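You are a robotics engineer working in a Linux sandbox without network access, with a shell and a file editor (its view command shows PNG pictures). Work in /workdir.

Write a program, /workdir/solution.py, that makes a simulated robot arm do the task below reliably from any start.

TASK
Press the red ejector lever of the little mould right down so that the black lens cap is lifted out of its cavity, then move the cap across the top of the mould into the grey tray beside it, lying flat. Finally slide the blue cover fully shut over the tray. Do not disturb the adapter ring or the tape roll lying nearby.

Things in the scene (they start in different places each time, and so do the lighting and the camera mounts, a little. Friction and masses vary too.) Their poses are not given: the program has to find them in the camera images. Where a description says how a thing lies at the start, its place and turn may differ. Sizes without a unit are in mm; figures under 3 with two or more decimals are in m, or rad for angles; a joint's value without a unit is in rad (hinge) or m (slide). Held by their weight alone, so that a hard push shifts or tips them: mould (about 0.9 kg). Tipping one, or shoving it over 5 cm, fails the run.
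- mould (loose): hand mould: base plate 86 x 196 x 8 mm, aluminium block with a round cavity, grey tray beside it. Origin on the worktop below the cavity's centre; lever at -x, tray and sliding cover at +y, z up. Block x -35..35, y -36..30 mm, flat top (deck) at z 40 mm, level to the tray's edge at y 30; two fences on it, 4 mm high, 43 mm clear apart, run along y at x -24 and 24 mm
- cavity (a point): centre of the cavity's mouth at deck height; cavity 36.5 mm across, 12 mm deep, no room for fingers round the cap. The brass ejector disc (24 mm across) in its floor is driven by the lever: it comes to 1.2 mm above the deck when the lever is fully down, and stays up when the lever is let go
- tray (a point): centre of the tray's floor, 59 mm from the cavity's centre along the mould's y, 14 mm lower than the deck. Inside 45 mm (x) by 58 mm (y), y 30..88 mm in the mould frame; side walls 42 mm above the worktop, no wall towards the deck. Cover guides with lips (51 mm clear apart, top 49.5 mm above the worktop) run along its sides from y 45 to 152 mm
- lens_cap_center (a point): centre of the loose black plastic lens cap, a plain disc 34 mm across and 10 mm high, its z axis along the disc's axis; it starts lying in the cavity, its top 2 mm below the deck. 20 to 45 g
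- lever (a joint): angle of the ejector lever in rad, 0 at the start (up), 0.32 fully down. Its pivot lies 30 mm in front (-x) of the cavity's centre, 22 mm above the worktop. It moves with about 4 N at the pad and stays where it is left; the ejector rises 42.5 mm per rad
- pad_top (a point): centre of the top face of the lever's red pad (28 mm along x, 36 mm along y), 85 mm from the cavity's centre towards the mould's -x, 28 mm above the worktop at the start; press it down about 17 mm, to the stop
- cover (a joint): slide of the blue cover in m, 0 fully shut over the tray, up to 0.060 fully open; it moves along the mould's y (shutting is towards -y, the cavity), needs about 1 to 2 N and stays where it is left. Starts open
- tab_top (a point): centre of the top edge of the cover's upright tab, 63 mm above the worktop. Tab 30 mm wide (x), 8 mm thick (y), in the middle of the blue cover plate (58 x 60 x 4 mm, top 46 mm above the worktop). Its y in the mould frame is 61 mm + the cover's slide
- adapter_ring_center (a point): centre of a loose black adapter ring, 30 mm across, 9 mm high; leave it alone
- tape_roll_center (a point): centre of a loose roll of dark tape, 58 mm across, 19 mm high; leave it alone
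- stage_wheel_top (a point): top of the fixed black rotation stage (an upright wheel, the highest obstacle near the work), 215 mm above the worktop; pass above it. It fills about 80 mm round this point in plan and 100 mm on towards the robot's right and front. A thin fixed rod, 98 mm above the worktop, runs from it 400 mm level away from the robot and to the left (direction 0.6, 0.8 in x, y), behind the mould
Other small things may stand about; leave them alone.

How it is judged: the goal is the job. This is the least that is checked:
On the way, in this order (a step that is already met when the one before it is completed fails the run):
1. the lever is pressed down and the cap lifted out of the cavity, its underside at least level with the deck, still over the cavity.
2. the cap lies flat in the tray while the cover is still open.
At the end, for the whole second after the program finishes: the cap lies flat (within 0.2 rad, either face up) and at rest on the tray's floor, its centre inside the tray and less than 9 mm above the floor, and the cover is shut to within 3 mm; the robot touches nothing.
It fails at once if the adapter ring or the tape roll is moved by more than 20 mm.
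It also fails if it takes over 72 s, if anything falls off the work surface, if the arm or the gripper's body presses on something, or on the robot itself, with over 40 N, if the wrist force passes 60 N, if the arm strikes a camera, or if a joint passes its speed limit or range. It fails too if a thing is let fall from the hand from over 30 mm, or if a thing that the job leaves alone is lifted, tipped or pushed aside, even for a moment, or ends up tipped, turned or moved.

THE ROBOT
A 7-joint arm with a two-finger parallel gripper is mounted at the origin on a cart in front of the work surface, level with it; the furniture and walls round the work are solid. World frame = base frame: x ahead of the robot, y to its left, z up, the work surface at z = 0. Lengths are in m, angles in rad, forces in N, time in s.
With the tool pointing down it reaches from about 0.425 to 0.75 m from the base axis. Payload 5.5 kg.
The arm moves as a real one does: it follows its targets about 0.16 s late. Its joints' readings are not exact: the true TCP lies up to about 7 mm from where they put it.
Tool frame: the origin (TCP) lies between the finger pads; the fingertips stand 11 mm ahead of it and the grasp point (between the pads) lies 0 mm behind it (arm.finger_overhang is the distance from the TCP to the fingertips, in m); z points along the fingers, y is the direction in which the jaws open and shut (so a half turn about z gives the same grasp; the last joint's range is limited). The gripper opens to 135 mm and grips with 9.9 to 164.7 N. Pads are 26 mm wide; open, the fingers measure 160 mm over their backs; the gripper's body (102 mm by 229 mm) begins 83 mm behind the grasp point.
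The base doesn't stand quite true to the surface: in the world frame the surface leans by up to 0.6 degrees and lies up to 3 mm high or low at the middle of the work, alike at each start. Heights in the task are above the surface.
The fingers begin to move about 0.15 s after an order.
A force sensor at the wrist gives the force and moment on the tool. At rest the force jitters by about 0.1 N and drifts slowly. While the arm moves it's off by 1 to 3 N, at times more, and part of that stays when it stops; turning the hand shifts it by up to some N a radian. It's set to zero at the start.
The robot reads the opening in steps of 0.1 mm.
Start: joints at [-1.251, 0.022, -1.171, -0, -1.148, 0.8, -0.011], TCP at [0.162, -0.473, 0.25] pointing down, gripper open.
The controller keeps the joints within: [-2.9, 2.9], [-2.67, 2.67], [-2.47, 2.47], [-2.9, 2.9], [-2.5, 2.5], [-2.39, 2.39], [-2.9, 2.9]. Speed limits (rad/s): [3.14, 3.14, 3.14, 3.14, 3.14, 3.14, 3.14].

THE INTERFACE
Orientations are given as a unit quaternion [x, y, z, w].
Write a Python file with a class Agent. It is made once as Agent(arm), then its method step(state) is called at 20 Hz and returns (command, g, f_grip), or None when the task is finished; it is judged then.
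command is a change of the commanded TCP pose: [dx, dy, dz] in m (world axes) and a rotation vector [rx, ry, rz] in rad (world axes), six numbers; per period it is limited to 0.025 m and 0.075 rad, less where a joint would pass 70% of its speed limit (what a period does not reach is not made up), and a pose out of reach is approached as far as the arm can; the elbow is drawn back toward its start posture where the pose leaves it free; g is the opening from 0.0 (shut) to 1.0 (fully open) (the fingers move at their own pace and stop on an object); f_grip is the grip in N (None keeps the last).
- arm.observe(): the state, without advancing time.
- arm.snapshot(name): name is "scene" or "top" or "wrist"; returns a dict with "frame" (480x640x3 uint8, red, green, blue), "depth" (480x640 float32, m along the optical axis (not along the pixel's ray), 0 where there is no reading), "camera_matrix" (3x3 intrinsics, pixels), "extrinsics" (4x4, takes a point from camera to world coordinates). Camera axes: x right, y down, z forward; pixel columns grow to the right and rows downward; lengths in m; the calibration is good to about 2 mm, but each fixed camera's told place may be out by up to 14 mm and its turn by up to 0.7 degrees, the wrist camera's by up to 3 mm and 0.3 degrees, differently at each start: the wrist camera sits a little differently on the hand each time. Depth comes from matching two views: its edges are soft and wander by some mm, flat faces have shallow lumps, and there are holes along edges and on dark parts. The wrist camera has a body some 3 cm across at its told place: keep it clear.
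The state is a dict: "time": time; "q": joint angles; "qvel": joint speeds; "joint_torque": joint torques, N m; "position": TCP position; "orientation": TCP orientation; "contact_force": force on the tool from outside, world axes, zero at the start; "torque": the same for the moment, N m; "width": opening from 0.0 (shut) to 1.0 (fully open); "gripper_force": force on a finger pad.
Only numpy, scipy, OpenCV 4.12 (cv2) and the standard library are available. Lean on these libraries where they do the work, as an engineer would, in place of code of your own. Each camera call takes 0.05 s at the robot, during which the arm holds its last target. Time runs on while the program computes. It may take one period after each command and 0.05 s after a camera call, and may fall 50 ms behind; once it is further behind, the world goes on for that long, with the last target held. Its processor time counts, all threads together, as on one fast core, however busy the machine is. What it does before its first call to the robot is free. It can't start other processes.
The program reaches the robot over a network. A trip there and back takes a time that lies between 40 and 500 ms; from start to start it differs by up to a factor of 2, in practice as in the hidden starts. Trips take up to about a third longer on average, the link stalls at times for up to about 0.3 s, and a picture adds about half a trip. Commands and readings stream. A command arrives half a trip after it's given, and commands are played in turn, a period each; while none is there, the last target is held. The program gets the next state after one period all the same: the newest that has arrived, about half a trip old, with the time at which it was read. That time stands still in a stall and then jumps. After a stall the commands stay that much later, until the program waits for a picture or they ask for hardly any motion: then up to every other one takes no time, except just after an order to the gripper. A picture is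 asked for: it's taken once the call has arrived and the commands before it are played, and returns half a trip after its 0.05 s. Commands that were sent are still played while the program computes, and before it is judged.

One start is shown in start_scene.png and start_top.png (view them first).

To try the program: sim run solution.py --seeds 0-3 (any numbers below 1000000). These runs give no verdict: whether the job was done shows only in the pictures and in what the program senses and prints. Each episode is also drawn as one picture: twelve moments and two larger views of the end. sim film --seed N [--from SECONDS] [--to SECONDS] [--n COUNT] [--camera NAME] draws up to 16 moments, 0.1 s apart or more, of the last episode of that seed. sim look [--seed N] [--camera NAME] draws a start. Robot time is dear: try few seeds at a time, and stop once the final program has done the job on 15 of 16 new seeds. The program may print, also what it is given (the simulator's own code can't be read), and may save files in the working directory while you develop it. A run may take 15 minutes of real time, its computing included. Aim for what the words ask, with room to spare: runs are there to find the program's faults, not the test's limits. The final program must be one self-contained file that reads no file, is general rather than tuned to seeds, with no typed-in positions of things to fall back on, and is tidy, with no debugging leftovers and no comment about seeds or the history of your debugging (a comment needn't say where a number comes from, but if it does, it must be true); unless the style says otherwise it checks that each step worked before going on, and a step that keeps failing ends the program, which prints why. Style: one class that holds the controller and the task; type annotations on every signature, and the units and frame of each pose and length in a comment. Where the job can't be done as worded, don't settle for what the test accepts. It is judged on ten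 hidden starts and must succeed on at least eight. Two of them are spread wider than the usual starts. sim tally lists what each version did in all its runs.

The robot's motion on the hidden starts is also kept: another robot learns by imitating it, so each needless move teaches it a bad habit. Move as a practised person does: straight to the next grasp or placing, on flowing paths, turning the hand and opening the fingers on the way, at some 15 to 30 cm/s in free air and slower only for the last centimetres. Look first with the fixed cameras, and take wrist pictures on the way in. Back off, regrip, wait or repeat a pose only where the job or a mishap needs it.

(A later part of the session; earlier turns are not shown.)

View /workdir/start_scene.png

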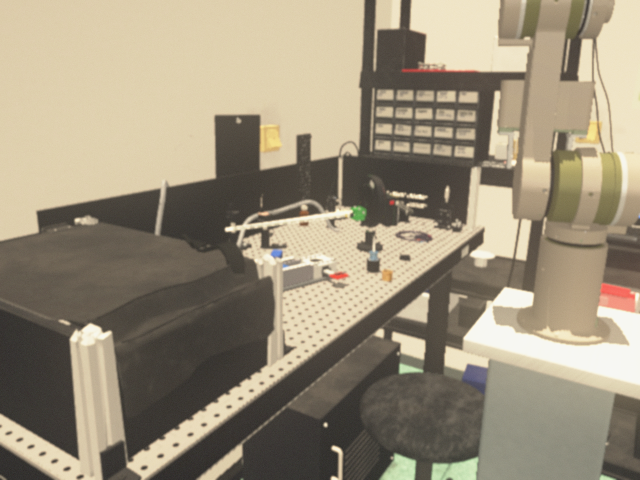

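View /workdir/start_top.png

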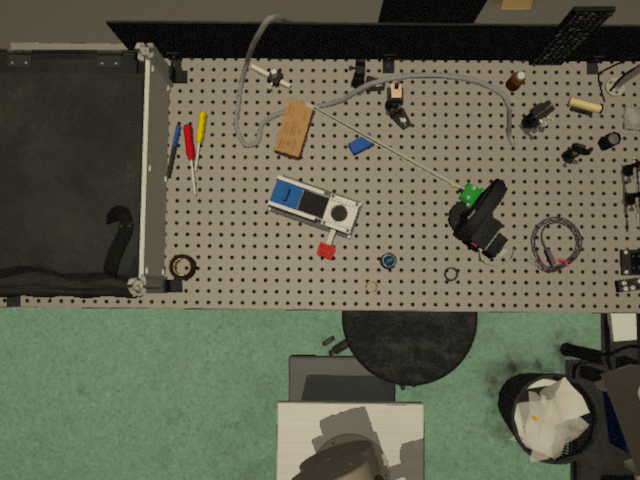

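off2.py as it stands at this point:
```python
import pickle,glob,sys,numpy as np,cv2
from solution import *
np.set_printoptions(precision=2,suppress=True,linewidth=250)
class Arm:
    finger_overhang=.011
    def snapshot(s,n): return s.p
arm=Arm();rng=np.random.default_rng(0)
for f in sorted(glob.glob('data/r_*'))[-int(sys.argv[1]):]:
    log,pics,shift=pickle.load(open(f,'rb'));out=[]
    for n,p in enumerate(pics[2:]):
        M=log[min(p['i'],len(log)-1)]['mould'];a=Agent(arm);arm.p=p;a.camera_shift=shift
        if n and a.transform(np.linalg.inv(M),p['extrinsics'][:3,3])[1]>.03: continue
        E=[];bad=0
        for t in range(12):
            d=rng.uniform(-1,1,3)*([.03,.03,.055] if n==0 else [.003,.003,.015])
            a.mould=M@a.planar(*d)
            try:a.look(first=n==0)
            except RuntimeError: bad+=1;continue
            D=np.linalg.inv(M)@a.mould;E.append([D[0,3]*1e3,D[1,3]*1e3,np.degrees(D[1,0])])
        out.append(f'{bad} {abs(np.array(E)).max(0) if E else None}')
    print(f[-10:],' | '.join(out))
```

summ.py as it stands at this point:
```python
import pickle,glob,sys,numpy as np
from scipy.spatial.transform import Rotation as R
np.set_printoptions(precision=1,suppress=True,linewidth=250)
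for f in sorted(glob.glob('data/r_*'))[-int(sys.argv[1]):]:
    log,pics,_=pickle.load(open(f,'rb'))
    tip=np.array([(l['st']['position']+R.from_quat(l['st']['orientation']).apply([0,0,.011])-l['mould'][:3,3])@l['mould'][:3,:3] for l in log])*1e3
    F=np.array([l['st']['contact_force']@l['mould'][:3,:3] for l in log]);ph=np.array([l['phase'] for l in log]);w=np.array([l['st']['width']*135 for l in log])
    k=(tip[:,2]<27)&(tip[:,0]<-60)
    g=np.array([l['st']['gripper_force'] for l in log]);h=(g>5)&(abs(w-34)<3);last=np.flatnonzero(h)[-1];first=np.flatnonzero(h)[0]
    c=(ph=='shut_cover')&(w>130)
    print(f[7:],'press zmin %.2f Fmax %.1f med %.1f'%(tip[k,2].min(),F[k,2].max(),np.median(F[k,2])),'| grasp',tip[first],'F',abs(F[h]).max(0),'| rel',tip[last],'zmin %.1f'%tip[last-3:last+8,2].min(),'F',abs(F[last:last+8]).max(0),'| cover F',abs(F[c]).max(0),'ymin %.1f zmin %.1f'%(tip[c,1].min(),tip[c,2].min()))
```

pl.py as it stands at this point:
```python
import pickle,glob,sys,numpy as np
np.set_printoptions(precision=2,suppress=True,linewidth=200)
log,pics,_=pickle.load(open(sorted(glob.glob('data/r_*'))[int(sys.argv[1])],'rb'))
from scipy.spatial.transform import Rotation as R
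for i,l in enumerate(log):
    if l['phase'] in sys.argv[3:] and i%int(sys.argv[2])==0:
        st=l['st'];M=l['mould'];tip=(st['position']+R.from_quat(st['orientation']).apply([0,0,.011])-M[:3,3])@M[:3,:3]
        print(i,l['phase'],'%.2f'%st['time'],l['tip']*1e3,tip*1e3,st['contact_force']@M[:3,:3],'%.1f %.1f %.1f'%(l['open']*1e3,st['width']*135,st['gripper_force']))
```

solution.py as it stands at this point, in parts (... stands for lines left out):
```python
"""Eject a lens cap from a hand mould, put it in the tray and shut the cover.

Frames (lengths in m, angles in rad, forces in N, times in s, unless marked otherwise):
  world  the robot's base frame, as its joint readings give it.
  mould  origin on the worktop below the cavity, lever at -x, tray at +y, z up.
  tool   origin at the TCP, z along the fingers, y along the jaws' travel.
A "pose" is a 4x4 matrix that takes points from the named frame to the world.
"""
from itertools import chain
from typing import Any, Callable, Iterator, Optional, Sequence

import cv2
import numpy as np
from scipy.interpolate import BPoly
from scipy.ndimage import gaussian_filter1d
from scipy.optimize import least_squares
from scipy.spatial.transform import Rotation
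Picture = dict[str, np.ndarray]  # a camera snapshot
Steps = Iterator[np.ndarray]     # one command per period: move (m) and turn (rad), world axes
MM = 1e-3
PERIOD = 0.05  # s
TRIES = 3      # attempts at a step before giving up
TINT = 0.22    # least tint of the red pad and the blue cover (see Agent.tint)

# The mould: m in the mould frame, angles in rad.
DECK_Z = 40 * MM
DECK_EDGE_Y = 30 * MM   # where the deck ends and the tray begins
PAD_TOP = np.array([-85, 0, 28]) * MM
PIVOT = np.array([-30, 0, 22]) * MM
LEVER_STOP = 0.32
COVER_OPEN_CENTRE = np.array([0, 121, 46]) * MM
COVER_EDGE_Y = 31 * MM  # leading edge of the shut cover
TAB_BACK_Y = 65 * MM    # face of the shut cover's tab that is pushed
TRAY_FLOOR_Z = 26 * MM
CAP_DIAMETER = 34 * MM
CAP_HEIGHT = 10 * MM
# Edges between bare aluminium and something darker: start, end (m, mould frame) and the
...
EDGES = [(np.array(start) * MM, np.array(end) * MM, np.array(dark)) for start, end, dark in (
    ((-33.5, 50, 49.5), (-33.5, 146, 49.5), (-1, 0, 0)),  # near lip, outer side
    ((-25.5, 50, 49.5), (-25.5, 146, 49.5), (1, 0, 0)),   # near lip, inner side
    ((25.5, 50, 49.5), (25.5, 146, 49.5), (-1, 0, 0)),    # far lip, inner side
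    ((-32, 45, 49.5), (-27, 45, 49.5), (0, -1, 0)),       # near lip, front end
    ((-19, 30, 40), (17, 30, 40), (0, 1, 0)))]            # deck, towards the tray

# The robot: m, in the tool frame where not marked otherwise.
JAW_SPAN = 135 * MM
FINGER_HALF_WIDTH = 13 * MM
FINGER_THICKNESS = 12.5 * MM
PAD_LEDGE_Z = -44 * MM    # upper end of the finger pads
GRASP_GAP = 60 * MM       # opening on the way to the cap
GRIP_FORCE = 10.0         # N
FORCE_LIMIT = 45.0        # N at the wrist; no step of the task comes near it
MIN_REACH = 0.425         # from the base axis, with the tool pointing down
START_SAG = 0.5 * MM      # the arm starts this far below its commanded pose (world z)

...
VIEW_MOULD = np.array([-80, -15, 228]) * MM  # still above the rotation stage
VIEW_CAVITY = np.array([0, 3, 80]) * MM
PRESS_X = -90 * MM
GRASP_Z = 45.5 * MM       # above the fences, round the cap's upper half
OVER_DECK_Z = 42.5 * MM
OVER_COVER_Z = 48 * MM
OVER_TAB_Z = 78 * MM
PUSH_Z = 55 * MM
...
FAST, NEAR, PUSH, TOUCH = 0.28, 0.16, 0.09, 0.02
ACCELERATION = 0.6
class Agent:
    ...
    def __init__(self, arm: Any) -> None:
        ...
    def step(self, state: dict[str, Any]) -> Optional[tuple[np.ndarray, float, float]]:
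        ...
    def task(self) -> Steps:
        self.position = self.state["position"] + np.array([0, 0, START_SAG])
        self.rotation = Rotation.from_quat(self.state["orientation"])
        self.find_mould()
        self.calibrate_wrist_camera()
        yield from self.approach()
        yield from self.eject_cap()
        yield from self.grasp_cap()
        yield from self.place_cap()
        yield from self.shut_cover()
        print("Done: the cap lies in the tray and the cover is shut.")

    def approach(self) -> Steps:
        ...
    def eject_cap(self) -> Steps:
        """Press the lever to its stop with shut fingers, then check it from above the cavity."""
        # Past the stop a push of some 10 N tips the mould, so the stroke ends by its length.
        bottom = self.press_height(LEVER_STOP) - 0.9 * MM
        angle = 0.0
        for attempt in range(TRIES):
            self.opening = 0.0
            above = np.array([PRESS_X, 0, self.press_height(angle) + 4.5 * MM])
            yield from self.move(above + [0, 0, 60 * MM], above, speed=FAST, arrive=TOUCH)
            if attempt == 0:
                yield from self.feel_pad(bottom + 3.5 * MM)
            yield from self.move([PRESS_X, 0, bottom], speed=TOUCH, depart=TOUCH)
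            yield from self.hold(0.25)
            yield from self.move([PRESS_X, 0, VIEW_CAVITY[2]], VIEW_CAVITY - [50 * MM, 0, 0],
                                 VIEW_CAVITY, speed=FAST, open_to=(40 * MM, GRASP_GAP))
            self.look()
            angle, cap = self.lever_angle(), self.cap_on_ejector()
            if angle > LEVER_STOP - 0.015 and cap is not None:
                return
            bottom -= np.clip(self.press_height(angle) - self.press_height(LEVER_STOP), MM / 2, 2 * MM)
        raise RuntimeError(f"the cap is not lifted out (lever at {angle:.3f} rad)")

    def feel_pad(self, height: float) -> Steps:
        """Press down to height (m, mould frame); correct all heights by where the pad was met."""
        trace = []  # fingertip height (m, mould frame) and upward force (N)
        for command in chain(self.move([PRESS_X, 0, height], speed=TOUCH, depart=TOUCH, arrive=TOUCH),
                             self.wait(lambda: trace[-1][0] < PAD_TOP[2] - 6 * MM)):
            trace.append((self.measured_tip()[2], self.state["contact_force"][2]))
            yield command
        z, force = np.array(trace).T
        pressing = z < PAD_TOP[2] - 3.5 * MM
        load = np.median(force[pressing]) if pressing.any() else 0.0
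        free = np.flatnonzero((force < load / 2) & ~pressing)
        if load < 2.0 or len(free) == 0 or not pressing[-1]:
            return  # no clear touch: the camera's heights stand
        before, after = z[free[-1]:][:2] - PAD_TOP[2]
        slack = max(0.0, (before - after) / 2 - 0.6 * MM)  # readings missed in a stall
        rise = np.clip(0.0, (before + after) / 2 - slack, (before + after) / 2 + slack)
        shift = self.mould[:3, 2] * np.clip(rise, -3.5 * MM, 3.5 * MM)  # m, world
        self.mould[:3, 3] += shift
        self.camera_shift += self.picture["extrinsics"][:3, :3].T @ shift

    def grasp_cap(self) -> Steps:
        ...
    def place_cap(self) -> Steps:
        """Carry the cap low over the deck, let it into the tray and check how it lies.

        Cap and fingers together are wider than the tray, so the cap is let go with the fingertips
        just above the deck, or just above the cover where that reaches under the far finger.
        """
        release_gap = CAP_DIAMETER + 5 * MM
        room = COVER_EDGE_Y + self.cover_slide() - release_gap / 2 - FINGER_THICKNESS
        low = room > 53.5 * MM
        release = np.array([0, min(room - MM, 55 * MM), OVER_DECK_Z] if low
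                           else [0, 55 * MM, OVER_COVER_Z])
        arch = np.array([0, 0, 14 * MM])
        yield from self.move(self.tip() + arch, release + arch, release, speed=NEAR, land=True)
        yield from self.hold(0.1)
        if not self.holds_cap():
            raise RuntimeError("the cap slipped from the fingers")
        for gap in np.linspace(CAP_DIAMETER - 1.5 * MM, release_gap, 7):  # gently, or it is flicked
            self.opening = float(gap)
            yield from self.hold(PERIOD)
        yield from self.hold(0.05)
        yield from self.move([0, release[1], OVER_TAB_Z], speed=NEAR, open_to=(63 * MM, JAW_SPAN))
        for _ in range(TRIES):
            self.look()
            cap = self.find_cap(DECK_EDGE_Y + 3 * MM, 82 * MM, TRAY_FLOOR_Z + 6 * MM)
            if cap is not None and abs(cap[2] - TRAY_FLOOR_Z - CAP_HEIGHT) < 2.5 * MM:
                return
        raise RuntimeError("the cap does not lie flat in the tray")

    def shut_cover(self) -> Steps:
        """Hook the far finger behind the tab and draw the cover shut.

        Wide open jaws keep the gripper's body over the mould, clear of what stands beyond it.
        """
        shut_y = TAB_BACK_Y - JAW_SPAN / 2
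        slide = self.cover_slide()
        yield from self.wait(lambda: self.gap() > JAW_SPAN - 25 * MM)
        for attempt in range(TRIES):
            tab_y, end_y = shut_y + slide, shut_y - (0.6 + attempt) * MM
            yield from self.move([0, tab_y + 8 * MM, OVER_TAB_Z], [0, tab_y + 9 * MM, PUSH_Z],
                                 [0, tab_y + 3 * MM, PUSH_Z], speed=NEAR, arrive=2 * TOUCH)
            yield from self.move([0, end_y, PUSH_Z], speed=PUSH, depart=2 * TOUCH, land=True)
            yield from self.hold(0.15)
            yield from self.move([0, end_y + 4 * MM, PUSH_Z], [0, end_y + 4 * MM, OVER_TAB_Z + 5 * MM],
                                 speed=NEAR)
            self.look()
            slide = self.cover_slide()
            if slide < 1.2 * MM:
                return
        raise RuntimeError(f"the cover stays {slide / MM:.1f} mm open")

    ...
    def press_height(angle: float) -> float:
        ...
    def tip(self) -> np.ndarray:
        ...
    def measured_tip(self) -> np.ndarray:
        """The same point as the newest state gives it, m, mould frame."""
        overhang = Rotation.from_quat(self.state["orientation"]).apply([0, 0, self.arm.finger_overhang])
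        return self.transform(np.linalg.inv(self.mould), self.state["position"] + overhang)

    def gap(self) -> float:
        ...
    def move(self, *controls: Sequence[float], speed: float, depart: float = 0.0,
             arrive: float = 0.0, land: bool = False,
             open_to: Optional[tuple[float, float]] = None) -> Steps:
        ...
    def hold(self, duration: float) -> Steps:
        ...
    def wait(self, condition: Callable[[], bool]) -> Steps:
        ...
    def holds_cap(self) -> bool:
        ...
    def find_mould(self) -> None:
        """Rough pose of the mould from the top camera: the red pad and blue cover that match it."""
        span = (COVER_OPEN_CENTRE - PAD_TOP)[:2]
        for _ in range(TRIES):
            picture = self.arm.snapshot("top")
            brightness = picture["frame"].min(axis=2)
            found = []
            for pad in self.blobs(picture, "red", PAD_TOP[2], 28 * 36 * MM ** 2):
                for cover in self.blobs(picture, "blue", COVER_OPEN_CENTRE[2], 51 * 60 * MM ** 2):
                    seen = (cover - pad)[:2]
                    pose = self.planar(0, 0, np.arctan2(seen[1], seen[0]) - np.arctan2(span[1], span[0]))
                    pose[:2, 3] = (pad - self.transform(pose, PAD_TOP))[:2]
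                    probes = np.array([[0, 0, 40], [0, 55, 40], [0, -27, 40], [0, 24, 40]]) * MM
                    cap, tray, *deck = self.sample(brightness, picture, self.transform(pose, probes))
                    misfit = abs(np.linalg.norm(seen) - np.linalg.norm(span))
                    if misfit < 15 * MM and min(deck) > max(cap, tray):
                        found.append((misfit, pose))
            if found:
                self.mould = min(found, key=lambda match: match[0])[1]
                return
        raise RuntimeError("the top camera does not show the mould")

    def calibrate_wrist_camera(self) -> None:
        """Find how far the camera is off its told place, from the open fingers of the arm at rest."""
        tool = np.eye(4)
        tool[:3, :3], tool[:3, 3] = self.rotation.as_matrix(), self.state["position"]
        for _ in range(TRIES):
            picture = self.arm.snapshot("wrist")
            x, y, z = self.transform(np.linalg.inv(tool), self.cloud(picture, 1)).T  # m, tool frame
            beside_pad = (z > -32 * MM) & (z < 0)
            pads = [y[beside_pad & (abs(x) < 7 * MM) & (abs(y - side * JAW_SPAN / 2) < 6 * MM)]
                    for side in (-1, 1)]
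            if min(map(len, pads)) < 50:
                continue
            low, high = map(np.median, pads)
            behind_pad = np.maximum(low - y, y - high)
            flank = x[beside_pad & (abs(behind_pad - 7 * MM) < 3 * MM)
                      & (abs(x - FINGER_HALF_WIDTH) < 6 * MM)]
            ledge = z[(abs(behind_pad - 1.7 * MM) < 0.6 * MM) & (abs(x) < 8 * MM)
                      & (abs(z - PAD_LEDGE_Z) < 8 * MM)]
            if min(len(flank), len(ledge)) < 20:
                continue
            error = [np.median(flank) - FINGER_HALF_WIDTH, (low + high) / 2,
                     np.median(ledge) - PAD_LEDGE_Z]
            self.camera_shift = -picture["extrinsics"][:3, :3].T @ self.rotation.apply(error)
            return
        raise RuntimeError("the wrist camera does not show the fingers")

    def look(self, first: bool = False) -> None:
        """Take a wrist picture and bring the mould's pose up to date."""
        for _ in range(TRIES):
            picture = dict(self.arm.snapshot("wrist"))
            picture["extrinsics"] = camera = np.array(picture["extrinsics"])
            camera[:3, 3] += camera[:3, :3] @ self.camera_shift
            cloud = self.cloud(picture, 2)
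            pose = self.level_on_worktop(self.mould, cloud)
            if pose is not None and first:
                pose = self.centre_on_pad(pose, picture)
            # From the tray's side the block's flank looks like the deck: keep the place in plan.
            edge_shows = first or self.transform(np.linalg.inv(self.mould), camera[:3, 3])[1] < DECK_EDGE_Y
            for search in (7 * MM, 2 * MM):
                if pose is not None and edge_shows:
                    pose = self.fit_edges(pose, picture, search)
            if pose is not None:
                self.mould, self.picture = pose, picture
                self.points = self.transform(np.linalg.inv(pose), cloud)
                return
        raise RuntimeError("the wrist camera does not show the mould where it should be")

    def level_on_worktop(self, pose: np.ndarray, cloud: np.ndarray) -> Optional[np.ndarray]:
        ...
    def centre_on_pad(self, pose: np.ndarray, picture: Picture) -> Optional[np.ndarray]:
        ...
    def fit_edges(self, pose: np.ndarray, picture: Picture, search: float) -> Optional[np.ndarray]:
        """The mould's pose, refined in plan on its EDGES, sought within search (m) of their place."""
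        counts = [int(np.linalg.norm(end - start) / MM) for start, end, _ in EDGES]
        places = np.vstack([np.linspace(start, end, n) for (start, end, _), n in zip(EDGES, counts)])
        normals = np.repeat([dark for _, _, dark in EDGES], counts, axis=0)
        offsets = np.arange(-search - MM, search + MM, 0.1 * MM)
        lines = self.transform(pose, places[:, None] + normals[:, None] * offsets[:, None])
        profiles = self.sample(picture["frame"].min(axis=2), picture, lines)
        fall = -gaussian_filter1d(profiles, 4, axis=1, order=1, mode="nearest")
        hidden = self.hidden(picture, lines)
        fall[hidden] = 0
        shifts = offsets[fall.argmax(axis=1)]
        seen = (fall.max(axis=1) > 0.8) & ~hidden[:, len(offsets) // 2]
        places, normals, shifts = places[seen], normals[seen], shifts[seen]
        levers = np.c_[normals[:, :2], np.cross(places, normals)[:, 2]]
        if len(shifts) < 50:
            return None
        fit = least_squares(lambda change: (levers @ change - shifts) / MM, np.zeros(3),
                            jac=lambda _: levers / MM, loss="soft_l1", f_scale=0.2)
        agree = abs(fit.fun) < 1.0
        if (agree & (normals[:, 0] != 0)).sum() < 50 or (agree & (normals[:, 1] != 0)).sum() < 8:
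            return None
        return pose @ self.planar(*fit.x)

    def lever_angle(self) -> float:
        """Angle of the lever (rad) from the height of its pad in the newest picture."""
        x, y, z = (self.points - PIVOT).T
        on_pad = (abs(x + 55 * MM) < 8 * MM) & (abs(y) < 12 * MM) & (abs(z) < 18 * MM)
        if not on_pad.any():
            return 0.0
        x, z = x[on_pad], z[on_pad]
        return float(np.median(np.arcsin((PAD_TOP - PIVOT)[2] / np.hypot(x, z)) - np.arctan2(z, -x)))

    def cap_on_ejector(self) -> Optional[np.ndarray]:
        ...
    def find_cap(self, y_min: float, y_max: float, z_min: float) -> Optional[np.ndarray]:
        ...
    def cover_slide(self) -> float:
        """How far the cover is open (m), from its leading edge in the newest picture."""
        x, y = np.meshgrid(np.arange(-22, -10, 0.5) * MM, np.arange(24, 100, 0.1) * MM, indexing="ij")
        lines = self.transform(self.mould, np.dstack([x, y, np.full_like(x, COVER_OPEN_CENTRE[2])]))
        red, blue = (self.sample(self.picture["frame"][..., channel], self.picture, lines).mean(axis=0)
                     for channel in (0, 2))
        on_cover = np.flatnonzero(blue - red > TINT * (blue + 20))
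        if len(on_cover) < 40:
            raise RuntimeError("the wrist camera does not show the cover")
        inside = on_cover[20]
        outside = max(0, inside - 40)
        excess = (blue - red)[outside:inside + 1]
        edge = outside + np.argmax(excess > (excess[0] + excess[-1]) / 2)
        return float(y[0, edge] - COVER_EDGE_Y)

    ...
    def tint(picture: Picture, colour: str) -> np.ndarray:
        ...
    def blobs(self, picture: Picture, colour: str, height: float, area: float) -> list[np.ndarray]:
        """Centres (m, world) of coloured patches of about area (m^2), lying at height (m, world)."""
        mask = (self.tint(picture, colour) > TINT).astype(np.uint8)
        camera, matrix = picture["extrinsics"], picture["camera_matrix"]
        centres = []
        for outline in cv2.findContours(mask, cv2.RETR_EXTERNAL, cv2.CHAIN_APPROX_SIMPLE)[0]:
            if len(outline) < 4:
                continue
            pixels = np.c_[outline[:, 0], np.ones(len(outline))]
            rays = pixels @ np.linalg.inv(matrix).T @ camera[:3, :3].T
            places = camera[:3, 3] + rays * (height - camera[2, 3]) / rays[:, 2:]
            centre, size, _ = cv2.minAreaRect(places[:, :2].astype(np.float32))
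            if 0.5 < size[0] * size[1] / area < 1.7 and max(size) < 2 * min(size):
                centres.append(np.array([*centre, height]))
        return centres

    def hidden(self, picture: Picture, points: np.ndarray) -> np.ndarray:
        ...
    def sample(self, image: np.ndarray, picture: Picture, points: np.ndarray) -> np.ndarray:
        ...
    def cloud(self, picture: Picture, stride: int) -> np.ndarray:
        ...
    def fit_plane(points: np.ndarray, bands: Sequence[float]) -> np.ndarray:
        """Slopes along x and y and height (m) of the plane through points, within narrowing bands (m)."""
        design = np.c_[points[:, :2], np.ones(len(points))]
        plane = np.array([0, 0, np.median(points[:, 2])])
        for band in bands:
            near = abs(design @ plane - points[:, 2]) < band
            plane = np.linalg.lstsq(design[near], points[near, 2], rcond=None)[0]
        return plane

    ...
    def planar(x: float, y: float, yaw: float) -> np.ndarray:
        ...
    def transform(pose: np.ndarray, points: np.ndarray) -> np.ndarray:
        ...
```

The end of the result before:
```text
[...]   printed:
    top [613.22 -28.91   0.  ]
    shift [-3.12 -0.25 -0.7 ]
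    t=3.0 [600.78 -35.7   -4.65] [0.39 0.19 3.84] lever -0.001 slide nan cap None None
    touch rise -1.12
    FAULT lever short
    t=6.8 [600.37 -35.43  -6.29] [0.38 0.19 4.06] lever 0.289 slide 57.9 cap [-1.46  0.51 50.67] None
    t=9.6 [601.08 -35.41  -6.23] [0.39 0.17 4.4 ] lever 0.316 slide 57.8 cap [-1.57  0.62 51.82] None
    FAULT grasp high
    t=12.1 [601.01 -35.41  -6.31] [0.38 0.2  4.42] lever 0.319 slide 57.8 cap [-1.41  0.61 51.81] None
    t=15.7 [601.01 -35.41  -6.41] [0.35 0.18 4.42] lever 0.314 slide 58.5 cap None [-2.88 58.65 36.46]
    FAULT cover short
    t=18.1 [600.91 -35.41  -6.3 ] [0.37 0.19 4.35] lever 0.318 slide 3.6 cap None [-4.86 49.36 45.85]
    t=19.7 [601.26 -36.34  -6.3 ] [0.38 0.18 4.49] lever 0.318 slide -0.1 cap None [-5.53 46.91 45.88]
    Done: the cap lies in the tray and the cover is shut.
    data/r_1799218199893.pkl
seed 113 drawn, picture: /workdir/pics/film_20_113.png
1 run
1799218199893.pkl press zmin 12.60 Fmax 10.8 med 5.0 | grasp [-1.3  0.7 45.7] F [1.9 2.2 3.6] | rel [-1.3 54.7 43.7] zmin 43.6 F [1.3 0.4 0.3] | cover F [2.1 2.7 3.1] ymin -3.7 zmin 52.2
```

```bash
cd /workdir; python3 - <<'E'
s=open('solution.py').read()
def rep(a,b):
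    global s
    assert s.count(a)==1,a
    s=s.replace(a,b)
rep('''A "pose" is a 4x4 matrix that takes points from the named frame to the world.
''','''A "pose" is a 4x4 matrix that takes points from the named frame to the world. Every place and
height in the steps of the task is in m in the mould frame.
''')
rep("COVER_OPEN_CENTRE = np.array([0, 121, 46]) * MM","COVER_OPEN_CENTRE = np.array([0, 118, 46]) * MM  # give or take a few mm of slide")
rep("# upper end of the finger pads","# about where the finger pads end, towards the wrist")
rep('''        print("Done: the cap lies in the tray and the cover is shut.")
''','')
rep('''cap is not None:
                return
            bottom -= np.clip(self.press_height(angle) - self.press_height(LEVER_STOP), MM / 2, 2 * MM)
''','''cap is not None:
                print(f"The lever is down ({angle:.3f} rad) and the cap is lifted out.")
                return
            shortfall = self.press_height(angle) - self.press_height(LEVER_STOP)
            bottom -= np.clip(shortfall, 0.5 * MM, 2 * MM)
''')
rep('''        for command in chain(self.move([PRESS_X, 0, height], speed=TOUCH, depart=TOUCH, arrive=TOUCH),
                             self.wait(lambda: trace[-1][0] < PAD_TOP[2] - 6 * MM)):
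''','''        stroke = self.move([PRESS_X, 0, height], speed=TOUCH, depart=TOUCH, arrive=TOUCH)
        for command in chain(stroke, self.wait(lambda: trace[-1][0] < PAD_TOP[2] - 6 * MM)):
''')
rep('''        for gap in np.linspace(CAP_DIAMETER - 1.5 * MM, release_gap, 7):  # gently, or it is flicked
''','''        for gap in np.linspace(CAP_DIAMETER - 1.5 * MM, release_gap, 7):  # ease off the grip
''')
rep('''CAP_HEIGHT) < 2.5 * MM:
                return
''','''CAP_HEIGHT) < 2.5 * MM:
                print(f"The cap lies flat in the tray (x {cap[0] / MM:.0f}, y {cap[1] / MM:.0f} mm).")
                return
'''.replace('The cap lies flat in the tray','The cap is flat in the tray'))
rep('''            yield from self.move([0, end_y + 4 * MM, PUSH_Z], [0, end_y + 4 * MM, OVER_TAB_Z + 5 * MM],
                                 speed=NEAR)
''','''            yield from self.move([0, end_y + 4 * MM, PUSH_Z],
                                 [0, end_y + 4 * MM, OVER_TAB_Z + 5 * MM], speed=NEAR)
''')
rep('''            if slide < 1.2 * MM:
''','''            if slide < 1.2 * MM:
                print(f"The cover is shut (slide {slide / MM:.1f} mm).")
''')
rep('''        overhang = Rotation.from_quat(self.state["orientation"]).apply([0, 0, self.arm.finger_overhang])
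        return self.transform(np.linalg.inv(self.mould), self.state["position"] + overhang)
''','''        rotation = Rotation.from_quat(self.state["orientation"])
        world = self.state["position"] + rotation.apply([0, 0, self.arm.finger_overhang])
        return self.transform(np.linalg.inv(self.mould), world)
''')
rep('''        span = (COVER_OPEN_CENTRE - PAD_TOP)[:2]
''','''        span = (COVER_OPEN_CENTRE - PAD_TOP)[:2]
        # The dark cap and tray and two spots on the bright deck: m, mould frame.
        spots = np.array([[0, 0, 40], [0, 55, 40], [-14, -24, 40], [14, -24, 40]]) * MM
''')
rep('''                    pose = self.planar(0, 0, np.arctan2(seen[1], seen[0]) - np.arctan2(span[1], span[0]))
''','''                    pose = self.planar(0, 0, np.angle(complex(*seen) / complex(*span)))
''')
rep('''                    probes = np.array([[0, 0, 40], [0, 55, 40], [0, -27, 40], [0, 24, 40]]) * MM
''','')
rep("self.transform(pose, probes)","self.transform(pose, spots)")
rep("Find how far the camera is off its told place, from the open fingers of the arm at rest.","Find how far the camera is off its told place, from the open fingers at rest.")
rep('''            edge_shows = first or self.transform(np.linalg.inv(self.mould), camera[:3, 3])[1] < DECK_EDGE_Y
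''','''            camera_y = self.transform(np.linalg.inv(self.mould), camera[:3, 3])[1]  # m, mould frame
''')
rep("if pose is not None and edge_shows:","if pose is not None and (first or camera_y < DECK_EDGE_Y):")
rep("The mould's pose, refined in plan on its EDGES, sought within search (m) of their place.","The mould's pose, refined in plan on its EDGES, each sought within search (m).")
rep("places = np.vstack([np.linspace(start, end, n) for (start, end, _), n in zip(EDGES, counts)])","places = np.vstack([np.linspace(*edge[:2], count) for edge, count in zip(EDGES, counts)])")
rep('''        return float(np.median(np.arcsin((PAD_TOP - PIVOT)[2] / np.hypot(x, z)) - np.arctan2(z, -x)))
''','''        angles = np.arcsin((PAD_TOP - PIVOT)[2] / np.hypot(x, z)) - np.arctan2(z, -x)
        return float(np.median(angles))
''')
rep('''        x, y = np.meshgrid(np.arange(-22, -10, 0.5) * MM, np.arange(24, 100, 0.1) * MM, indexing="ij")
        lines = self.transform(self.mould, np.dstack([x, y, np.full_like(x, COVER_OPEN_CENTRE[2])]))
        red, blue = (self.sample(self.picture["frame"][..., channel], self.picture, lines).mean(axis=0)
                     for channel in (0, 2))
''','''        x, y = np.mgrid[-22:-10:0.5, 24:100:0.1] * MM  # m, mould frame: a strip the fingers spare
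        lines = self.transform(self.mould, np.dstack([x, y, np.full_like(x, COVER_OPEN_CENTRE[2])]))
        red, _, blue = (self.sample(channel, self.picture, lines).mean(axis=0)
                        for channel in cv2.split(self.picture["frame"]))
''')
rep("Centres (m, world) of coloured patches of about area (m^2), lying at height (m, world).","Centres (m, world) of coloured patches of about area (m^2) at height (m, world).")
rep("Slopes along x and y and height (m) of the plane through points, within narrowing bands (m).","Slopes in x and y and height (m) of a plane through points, in narrowing bands (m).")
rep('''                print(f"The cap is flat in the tray (x {cap[0] / MM:.0f}, y {cap[1] / MM:.0f} mm).")''','''                print(f"The cap is flat in the tray, at {cap[0] / MM:.0f}, {cap[1] / MM:.0f} mm.")''')
open('solution.py','w').write(s)
E
awk 'length>100{print FNR": "length}' solution.py; python3 off1.py 2>&1 | grep -c '\[.*\] \[.*\] 0\.'; python3 off1.py 2>&1 | grep -i 'does not'; python3 off2.py 3; md5sum solution.py; sim run solution.py --seeds 2000-2007
```

```text
46
984851.pkl 0 [0.11 0.01 0.06] | 0 [0.02 0.01 0.01] | 0 [0.04 0.02 0.03]
034228.pkl 0 [0.06 0.01 0.03] | 0 [0.02 0.03 0.01] | 0 [0.02 0.01 0.01]
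199893.pkl 0 [0.01 0.01 0.01] | 0 [0.01 0.01 0.01] | 0 [0.02 0.02 0.01] | 0 [0.03 0.01 0.02] | 0 [0.04 0.01 0.02] | 0 [0.02 0.01 0.02]
e0510c7576673176eba9fe4506ab62fc  solution.py
seed 2000: ran (15.22 s, 0.5 s of it while the program computed)
  peaks (forces smoothed over 0.04 s; joint_speed as a share of its limit): {'wrist_N': 9.43, 'joint_speed': 0.22}
  printed:
    The lever is down (0.318 rad) and the cap is lifted out.
    The cap is flat in the tray, at 0, 57 mm.
    The cover is shut (slide 0.2 mm).
seed 2001: ran (15.37 s, 0.05 s of it while the program computed)
  peaks (forces smoothed over 0.04 s; joint_speed as a share of its limit): {'wrist_N': 11.67, 'joint_speed': 0.22}
  printed:
    The lever is down (0.316 rad) and the cap is lifted out.
    The cap is flat in the tray, at 0, 56 mm.
    The cover is shut (slide -0.1 mm).
seed 2002: ran (15.27 s, 0.66 s of it while the program computed)
  peaks (forces smoothed over 0.04 s; joint_speed as a share of its limit): {'wrist_N': 11.45, 'joint_speed': 0.22}
  printed:
    The lever is down (0.317 rad) and the cap is lifted out.
    The cap is flat in the tray, at -4, 49 mm.
    The cover is shut (slide -0.2 mm).
seed 2003: ran (15.27 s, 0.42 s of it while the program computed)
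  peaks (forces smoothed over 0.04 s; joint_speed as a share of its limit): {'wrist_N': 10.88, 'joint_speed': 0.23}
  printed:
    The lever is down (0.316 rad) and the cap is lifted out.
    The cap is flat in the tray, at -3, 48 mm.
    The cover is shut (slide 0.0 mm).
seed 2004: ran (15.27 s)
  peaks (forces smoothed over 0.04 s; joint_speed as a share of its limit): {'wrist_N': 10.83, 'joint_speed': 0.23}
  printed:
    The lever is down (0.319 rad) and the cap is lifted out.
    The cap is flat in the tray, at -2, 51 mm.
    The cover is shut (slide 0.0 mm).
seed 2005: ran (15.27 s)
  peaks (forces smoothed over 0.04 s; joint_speed as a share of its limit): {'wrist_N': 11.14, 'joint_speed': 0.22}
  printed:
    The lever is down (0.316 rad) and the cap is lifted out.
    The cap is flat in the tray, at 1, 53 mm.
    The cover is shut (slide -0.1 mm).
seed 2006: ran (16.28 s, 0.18 s of it while the program computed)
  peaks (forces smoothed over 0.04 s; joint_speed as a share of its limit): {'wrist_N': 11.03, 'joint_speed': 0.23}
  printed:
    The lever is down (0.318 rad) and the cap is lifted out.
    The cap is flat in the tray, at -3, 50 mm.
    The cover is shut (slide -0.1 mm).
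seed 2007: ran (16.09 s)
  peaks (forces smoothed over 0.04 s; joint_speed as a share of its limit): {'wrist_N': 11.26, 'joint_speed': 0.22}
  printed:
    The lever is down (0.319 rad) and the cap is lifted out.
    The cap is flat in the tray, at 2, 59 mm.
    The cover is shut (slide -0.1 mm).
seed 2000 drawn, picture: /workdir/pics/film_28_2000.png
seed 2001 drawn, picture: /workdir/pics/film_28_2001.png
seed 2002 drawn, picture: /workdir/pics/film_28_2002.png
seed 2003 drawn, picture: /workdir/pics/film_28_2003.png
seed 2004 drawn, picture: /workdir/pics/film_28_2004.png
seed 2005 drawn, picture: /workdir/pics/film_28_2005.png
seed 2006 drawn, picture: /workdir/pics/film_28_2006.png
seed 2007 drawn, picture: /workdir/pics/film_28_2007.png
8 run
```

```bash
cd /workdir; cat solution.py devtail.py > dev.py; sim run dev.py --seeds 2001-2002 | grep -v drawn; python3 summ.py 2; python3 pl.py -1 1 feel_pad eject_cap | sed -n '32,64p'
```

View /workdir/pics/film_28_2003.png

```text
seed 2001: ran (15.22 s)
  peaks (forces smoothed over 0.04 s; joint_speed as a share of its limit): {'wrist_N': 5.77, 'joint_speed': 0.22}
  printed:
    top [517.45 146.05   0.  ]
    shift [ 1.35  2.45 -0.02]
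    t=3.4 [517.8  132.7   -3.77] [ 0.04  0.02 17.82] lever -0.002 slide nan cap None None
    touch rise 0.00
    t=7.4 [517.33 132.53  -4.33] [ 0.03  0.01 18.05] lever 0.316 slide 55.0 cap [-1.97  0.24 51.78] None
    The lever is down (0.316 rad) and the cap is lifted out.
    t=10.8 [517.33 132.53  -4.24] [-0.   -0.01 18.05] lever 0.313 slide 55.8 cap None [-0.27 54.01 36.42]
    The cap is flat in the tray, at -0, 54 mm.
    t=13.3 [517.14 132.38  -4.42] [ 0.03  0.02 17.94] lever 0.318 slide -0.1 cap None [-5.49 47.94 45.99]
    The cover is shut (slide -0.1 mm).
    data/r_1799218474476.pkl
seed 2002: ran (14.57 s, 0.05 s of it while the program computed)
  peaks (forces smoothed over 0.04 s; joint_speed as a share of its limit): {'wrist_N': 9.73, 'joint_speed': 0.22}
  printed:
    top [487.77 124.82   0.  ]
    shift [-1.71  1.36 -0.46]
    t=3.4 [486.13 108.26  -4.47] [ -0.06   0.04 -14.45] lever 0.003 slide nan cap None None
    touch rise 0.42
    t=7.1 [484.9  109.42  -4.35] [ -0.06   0.03 -14.67] lever 0.318 slide 54.9 cap [-1.15 -0.04 51.91] None
    The lever is down (0.318 rad) and the cap is lifted out.
    t=10.5 [484.9  109.42  -4.34] [ -0.07   0.02 -14.67] lever 0.316 slide 55.7 cap None [-3.43 49.15 36.49]
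    The cap is flat in the tray, at -3, 49 mm.
    t=12.8 [484.73 109.22  -4.46] [ -0.06   0.05 -14.72] lever 0.317 slide -0.2 cap None [-5.3  48.54 46.09]
    The cover is shut (slide -0.2 mm).
    data/r_1799218470307.pkl
2 run
1799218470307.pkl press zmin 12.56 Fmax 9.4 med 5.3 | grasp [-0.9 -0.5 45.7] F [1.6 2.1 1.4] | rel [-0.9 51.7 43. ] zmin 42.9 F [0.7 0.3 0.5] | cover F [1.5 3.4 1.6] ymin -3.1 zmin 53.3
1799218474476.pkl press zmin 12.11 Fmax 6.3 med 5.2 | grasp [-1.9  0.4 45.7] F [1.1 3.4 2.3] | rel [-0.  53.1 44.3] zmin 42.9 F [0.5 1.2 0.4] | cover F [1.7 1.8 2.1] ymin -2.6 zmin 53.7
88 feel_pad 5.43 [-90.    -0.    23.42] [-89.84  -0.76  33.7 ] [-0.43 -0.93  0.48] 0.0 0.4 0.0
89 feel_pad 5.48 [-90.     0.    22.41] [-89.81  -0.74  32.12] [-0.66 -0.8   0.09] 0.0 0.4 0.0
90 feel_pad 5.54 [-90.    0.   21.4] [-89.85  -0.72  30.51] [-0.57 -0.83  0.23] 0.0 0.4 0.0
91 feel_pad 5.58 [-90.    -0.    20.39] [-89.87  -0.74  29.7 ] [-0.62 -0.29  0.38] 0.0 0.4 0.0
92 feel_pad 5.60 [-90.    -0.    19.38] [-89.89  -0.73  29.08] [-0.75 -0.98  0.13] 0.0 0.4 0.0
93 feel_pad 5.69 [-90.    -0.    18.37] [-89.94  -0.73  27.03] [-1.82 -0.96  4.66] 0.0 0.4 2.3
94 feel_pad 5.73 [-90.    -0.    17.36] [-90.03  -0.71  26.3 ] [-1.73 -1.08  5.85] 0.0 0.4 2.7
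95 feel_pad 5.78 [-90.    -0.    16.35] [-90.11  -0.72  25.46] [-1.98 -1.34  6.34] 0.0 0.4 2.8
96 feel_pad 5.80 [-90.    -0.    15.35] [-90.16  -0.72  24.93] [-2.06 -1.01  5.69] 0.0 0.4 2.8
97 feel_pad 5.88 [-90.    -0.    15.35] [-90.23  -0.7   23.21] [-2.6  -1.78  5.64] 0.0 0.4 2.8
98 feel_pad 5.93 [-90.    -0.    15.35] [-90.3   -0.7   22.16] [-2.48 -1.18  5.69] 0.0 0.4 2.8
99 feel_pad 5.98 [-90.    -0.    15.35] [-90.32  -0.71  21.15] [-2.49 -1.62  5.22] 0.0 0.4 2.8
100 eject_cap 6.03 [-90.     0.    14.39] [-90.32  -0.7   20.31] [-1.61 -1.47  5.25] 0.0 0.4 2.8
101 eject_cap 6.09 [-90.    -0.    13.43] [-90.27  -0.69  18.97] [-1.73 -1.31  5.34] 0.0 0.4 2.8
102 eject_cap 6.12 [-90.     0.    12.47] [-90.28  -0.72  18.46] [-1.73 -1.51  5.79] 0.0 0.4 2.8
103 eject_cap 6.19 [-90.     0.    11.85] [-90.16  -0.72  17.08] [-1.25 -1.34  5.08] 0.0 0.4 2.6
104 eject_cap 6.22 [-90.     0.    11.85] [-90.15  -0.68  16.73] [-1.34 -1.09  4.95] 0.0 0.4 2.6
105 eject_cap 6.28 [-90.     0.    11.85] [-90.1   -0.71  16.12] [-1.38 -0.51  4.7 ] 0.0 0.4 2.4
106 eject_cap 6.33 [-90.     0.    11.85] [-90.06  -0.72  15.82] [-1.59 -0.73  4.76] 0.0 0.4 2.4
107 eject_cap 6.37 [-90.     0.    11.85] [-90.05  -0.71  15.53] [-1.95 -0.7   5.14] 0.0 0.4 2.5
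108 eject_cap 6.42 [-90.     0.    11.85] [-89.94  -0.72  14.79] [-1.93 -0.98  4.98] 0.0 0.4 2.6
109 eject_cap 6.49 [-90.     0.    12.61] [-89.84  -0.73  13.75] [-0.87 -0.29  5.17] 0.0 0.4 2.6
110 eject_cap 6.53 [-89.97   0.    14.82] [-89.77  -0.75  13.18] [-0.54  0.25  4.89] 0.0 0.4 2.5
111 eject_cap 6.58 [-89.86   0.01  18.52] [-89.68  -0.76  12.71] [-0.65  0.23  5.04] 0.0 0.4 2.4
112 eject_cap 6.63 [-89.55   0.03  23.7 ] [-89.66  -0.75  12.42] [-0.35  0.16  5.21] 0.0 0.4 2.3
113 eject_cap 6.68 [-88.83   0.08  30.33] [-89.59  -0.76  12.28] [-0.02  0.42  4.94] 0.0 0.4 2.2
114 eject_cap 6.74 [-87.36   0.19  38.34] [-89.6   -0.76  12.16] [-0.29  0.08  4.93] 0.0 0.4 2.3
115 eject_cap 6.79 [-84.55   0.37  47.55] [-89.59  -0.74  12.15] [-0.47  0.18  5.43] 60.0 0.4 2.5
116 eject_cap 6.83 [-79.5    0.68  57.41] [-89.59  -0.75  12.14] [-0.67  0.3   5.52] 60.0 0.4 2.5
117 eject_cap 6.88 [-71.07   1.14  66.69] [-89.61  -0.76  12.11] [-0.48  0.18  5.38] 60.0 0.4 2.5
118 eject_cap 6.91 [-59.29   1.7   73.55] [-89.62  -0.75  12.12] [-0.49  0.06  5.51] 60.0 0.4 2.5
119 eject_cap 6.98 [-47.25   2.16  77.14] [-88.94  -0.8   13.3 ] [-0.64 -1.19 -1.03] 60.0 0.4 0.0
120 eject_cap 7.04 [-36.28   2.5   78.82] [-89.2   -0.79  17.95] [-0.13 -1.84 -1.65] 60.0 0.4 0.0
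```

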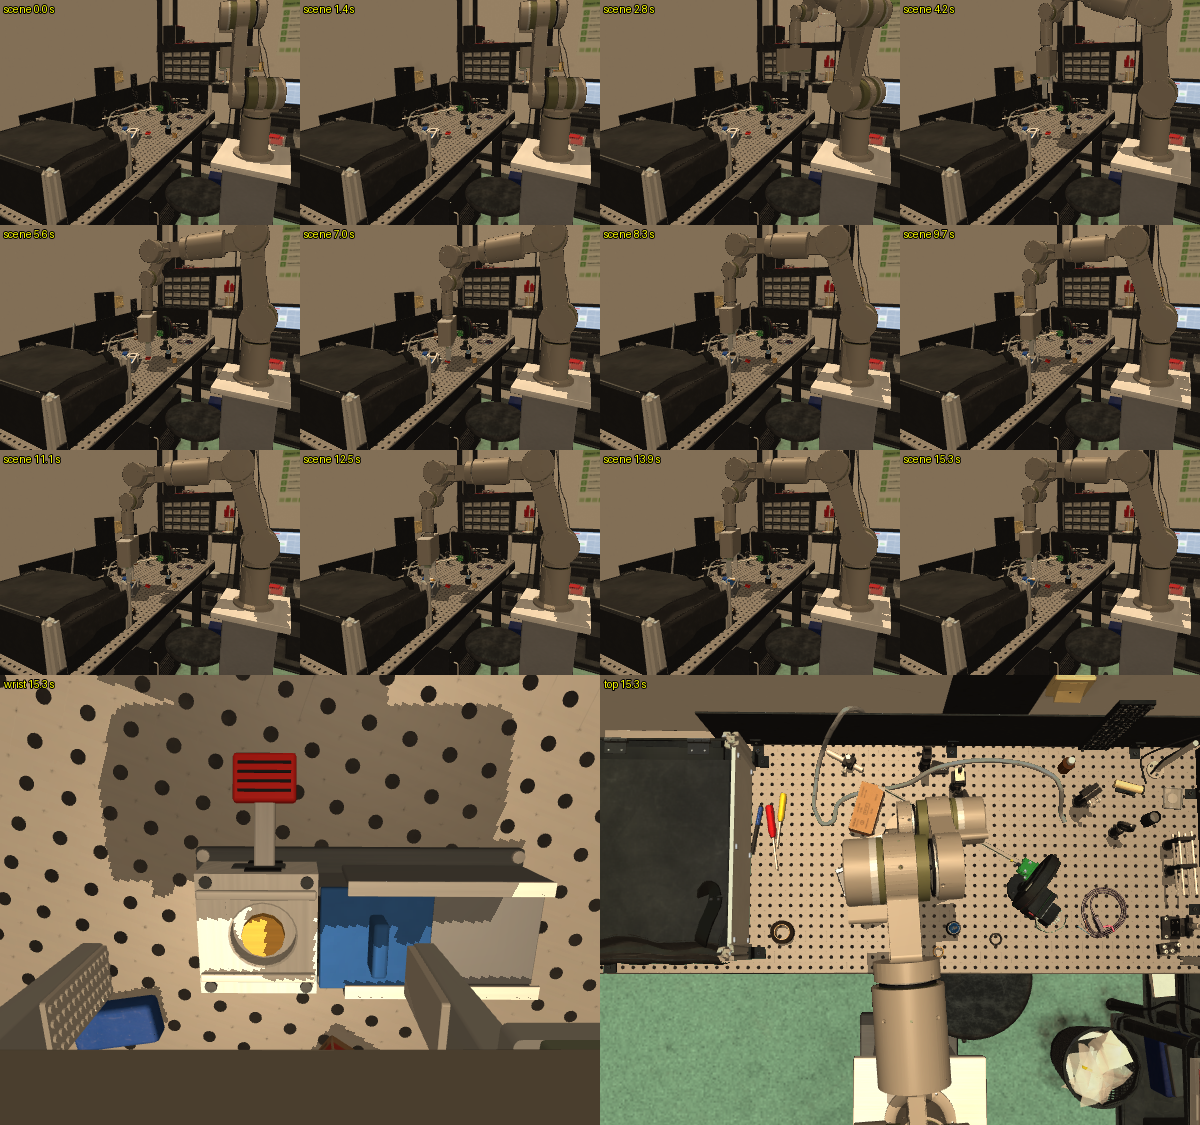

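```bash
cd /workdir; md5sum solution.py; sim run solution.py --seeds 2008-2015 | grep -v drawn; sim tally | tail -8; python3 - <<'E'
import cv2,glob,numpy as np,os
ims=[]
for s in range(2000,2016):
    fs=sorted(glob.glob(f'pics/film_*_{s}.png'),key=os.path.getmtime);im=cv2.imread(fs[0])[675:]
    ims.append(cv2.resize(np.hstack([im[40:350,150:600],im[60:370,700:1150]]),None,fx=.55,fy=.55,interpolation=cv2.INTER_AREA))
cv2.imwrite('m.png',np.vstack([np.hstack(ims[i:i+4]) for i in range(0,16,4)]))
E
```

View /workdir/m.png

```text
e0510c7576673176eba9fe4506ab62fc  solution.py
seed 2008: ran (14.87 s, 0.15 s of it while the program computed)
  peaks (forces smoothed over 0.04 s; joint_speed as a share of its limit): {'wrist_N': 10.92, 'joint_speed': 0.21}
  printed:
    The lever is down (0.321 rad) and the cap is lifted out.
    The cap is flat in the tray, at -3, 57 mm.
    The cover is shut (slide -0.1 mm).
seed 2009: ran (15.1 s)
  peaks (forces smoothed over 0.04 s; joint_speed as a share of its limit): {'wrist_N': 11.82, 'joint_speed': 0.22}
  printed:
    The lever is down (0.320 rad) and the cap is lifted out.
    The cap is flat in the tray, at -5, 61 mm.
    The cover is shut (slide -0.1 mm).
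seed 2010: ran (15.18 s, 0.05 s of it while the program computed)
  peaks (forces smoothed over 0.04 s; joint_speed as a share of its limit): {'wrist_N': 5.86, 'joint_speed': 0.22}
  printed:
    The lever is down (0.310 rad) and the cap is lifted out.
    The cap is flat in the tray, at -3, 51 mm.
    The cover is shut (slide 0.0 mm).
seed 2011: ran (14.12 s)
  peaks (forces smoothed over 0.04 s; joint_speed as a share of its limit): {'wrist_N': 11.17, 'joint_speed': 0.22}
  printed:
    The lever is down (0.316 rad) and the cap is lifted out.
    The cap is flat in the tray, at 3, 59 mm.
    The cover is shut (slide 0.0 mm).
seed 2012: ran (15.14 s)
  peaks (forces smoothed over 0.04 s; joint_speed as a share of its limit): {'wrist_N': 10.89, 'joint_speed': 0.22}
  printed:
    The lever is down (0.313 rad) and the cap is lifted out.
    The cap is flat in the tray, at -4, 49 mm.
    The cover is shut (slide 0.0 mm).
seed 2013: ran (15.08 s)
  peaks (forces smoothed over 0.04 s; joint_speed as a share of its limit): {'wrist_N': 9.84, 'joint_speed': 0.23}
  printed:
    The lever is down (0.322 rad) and the cap is lifted out.
    The cap is flat in the tray, at -2, 59 mm.
    The cover is shut (slide -0.1 mm).
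seed 2014: ran (14.92 s)
  peaks (forces smoothed over 0.04 s; joint_speed as a share of its limit): {'wrist_N': 11.52, 'joint_speed': 0.21}
  printed:
    The lever is down (0.318 rad) and the cap is lifted out.
    The cap is flat in the tray, at -4, 55 mm.
    The cover is shut (slide -0.1 mm).
seed 2015: ran (14.65 s)
  peaks (forces smoothed over 0.04 s; joint_speed as a share of its limit): {'wrist_N': 10.98, 'joint_speed': 0.23}
  printed:
    The lever is down (0.317 rad) and the cap is lifted out.
    The cap is flat in the tray, at 0, 52 mm.
    The cover is shut (slide 0.1 mm).
8 run
version 3, dev.py: 1 runs, on seeds 4; peak wrist force 12 N, highest fall 4 mm, largest shift of a thing to be left alone 0 mm
version 4, dev.py: 3 runs, on seeds 1-3; peak wrist force 25 N, highest fall 4 mm, largest shift of a thing to be left alone 0 mm
version 5, dev.py: 4 runs, on seeds 1-4; peak wrist force 6 N, highest fall 11 mm, largest shift of a thing to be left alone 0 mm
version 6, dev.py: 3 runs, on seeds 2-4; peak wrist force 6 N, highest fall 8 mm, largest shift of a thing to be left alone 0 mm
version 7, dev.py: 5 runs, on seeds 115-117,127,139; peak wrist force 11 N, highest fall 5 mm, largest shift of a thing to be left alone 0 mm
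version 8, dev.py: 1 runs, on seeds 113; peak wrist force 11 N, highest fall 6 mm, largest shift of a thing to be left alone 0 mm
version 9, solution.py as it stands: 16 runs, on seeds 2000-2015; peak wrist force 12 N, highest fall 12 mm, largest shift of a thing to be left alone 0 mm
version 10, dev.py: 2 runs, on seeds 2001-2002; peak wrist force 10 N, highest fall 7 mm, largest shift of a thing to be left alone 0 mm
```

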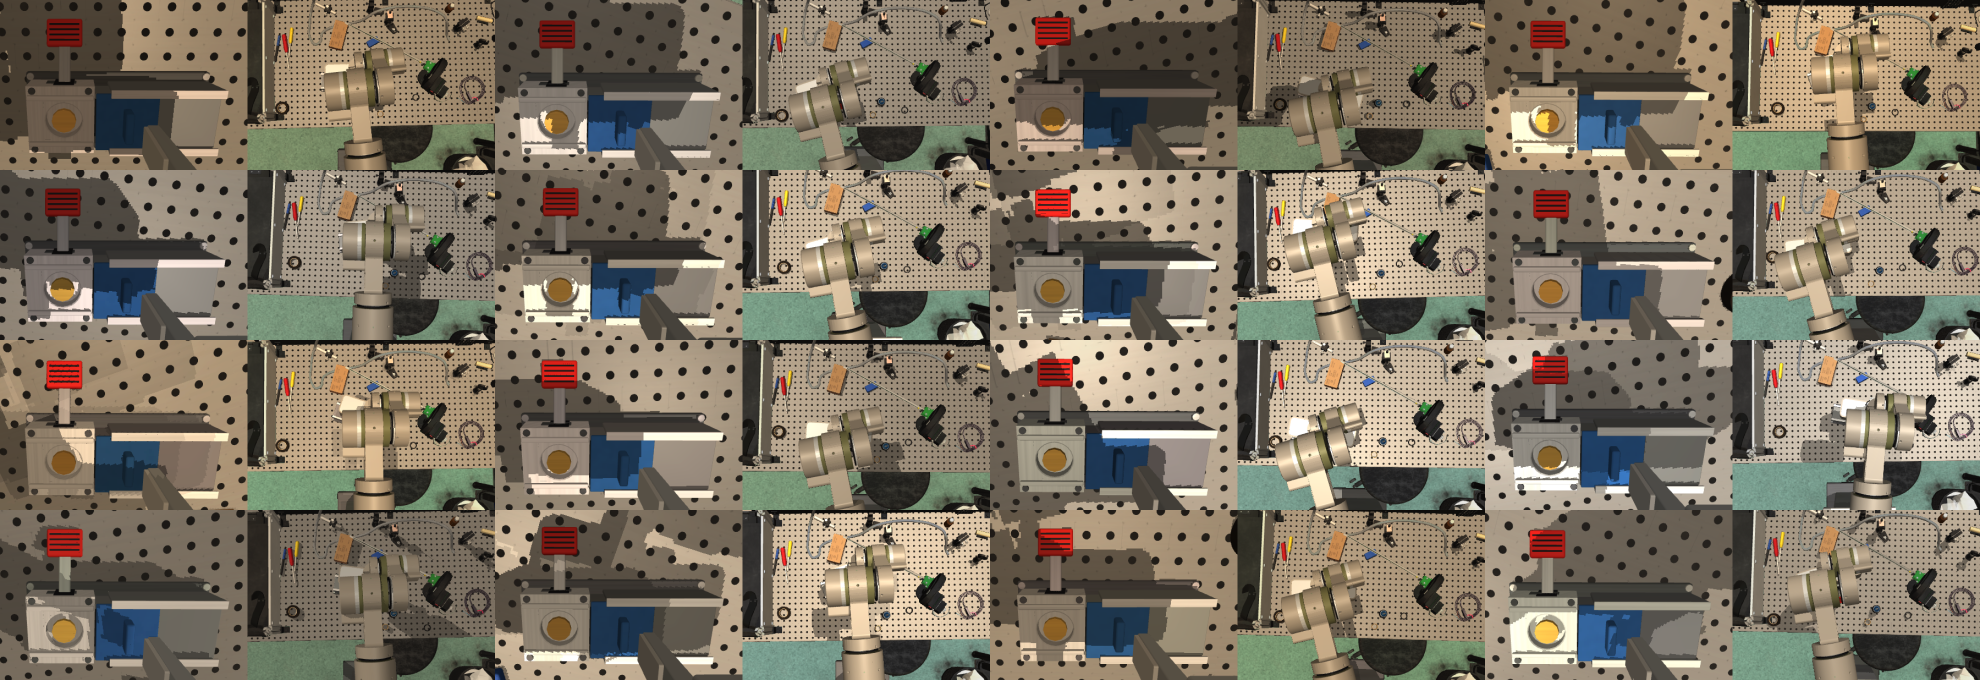

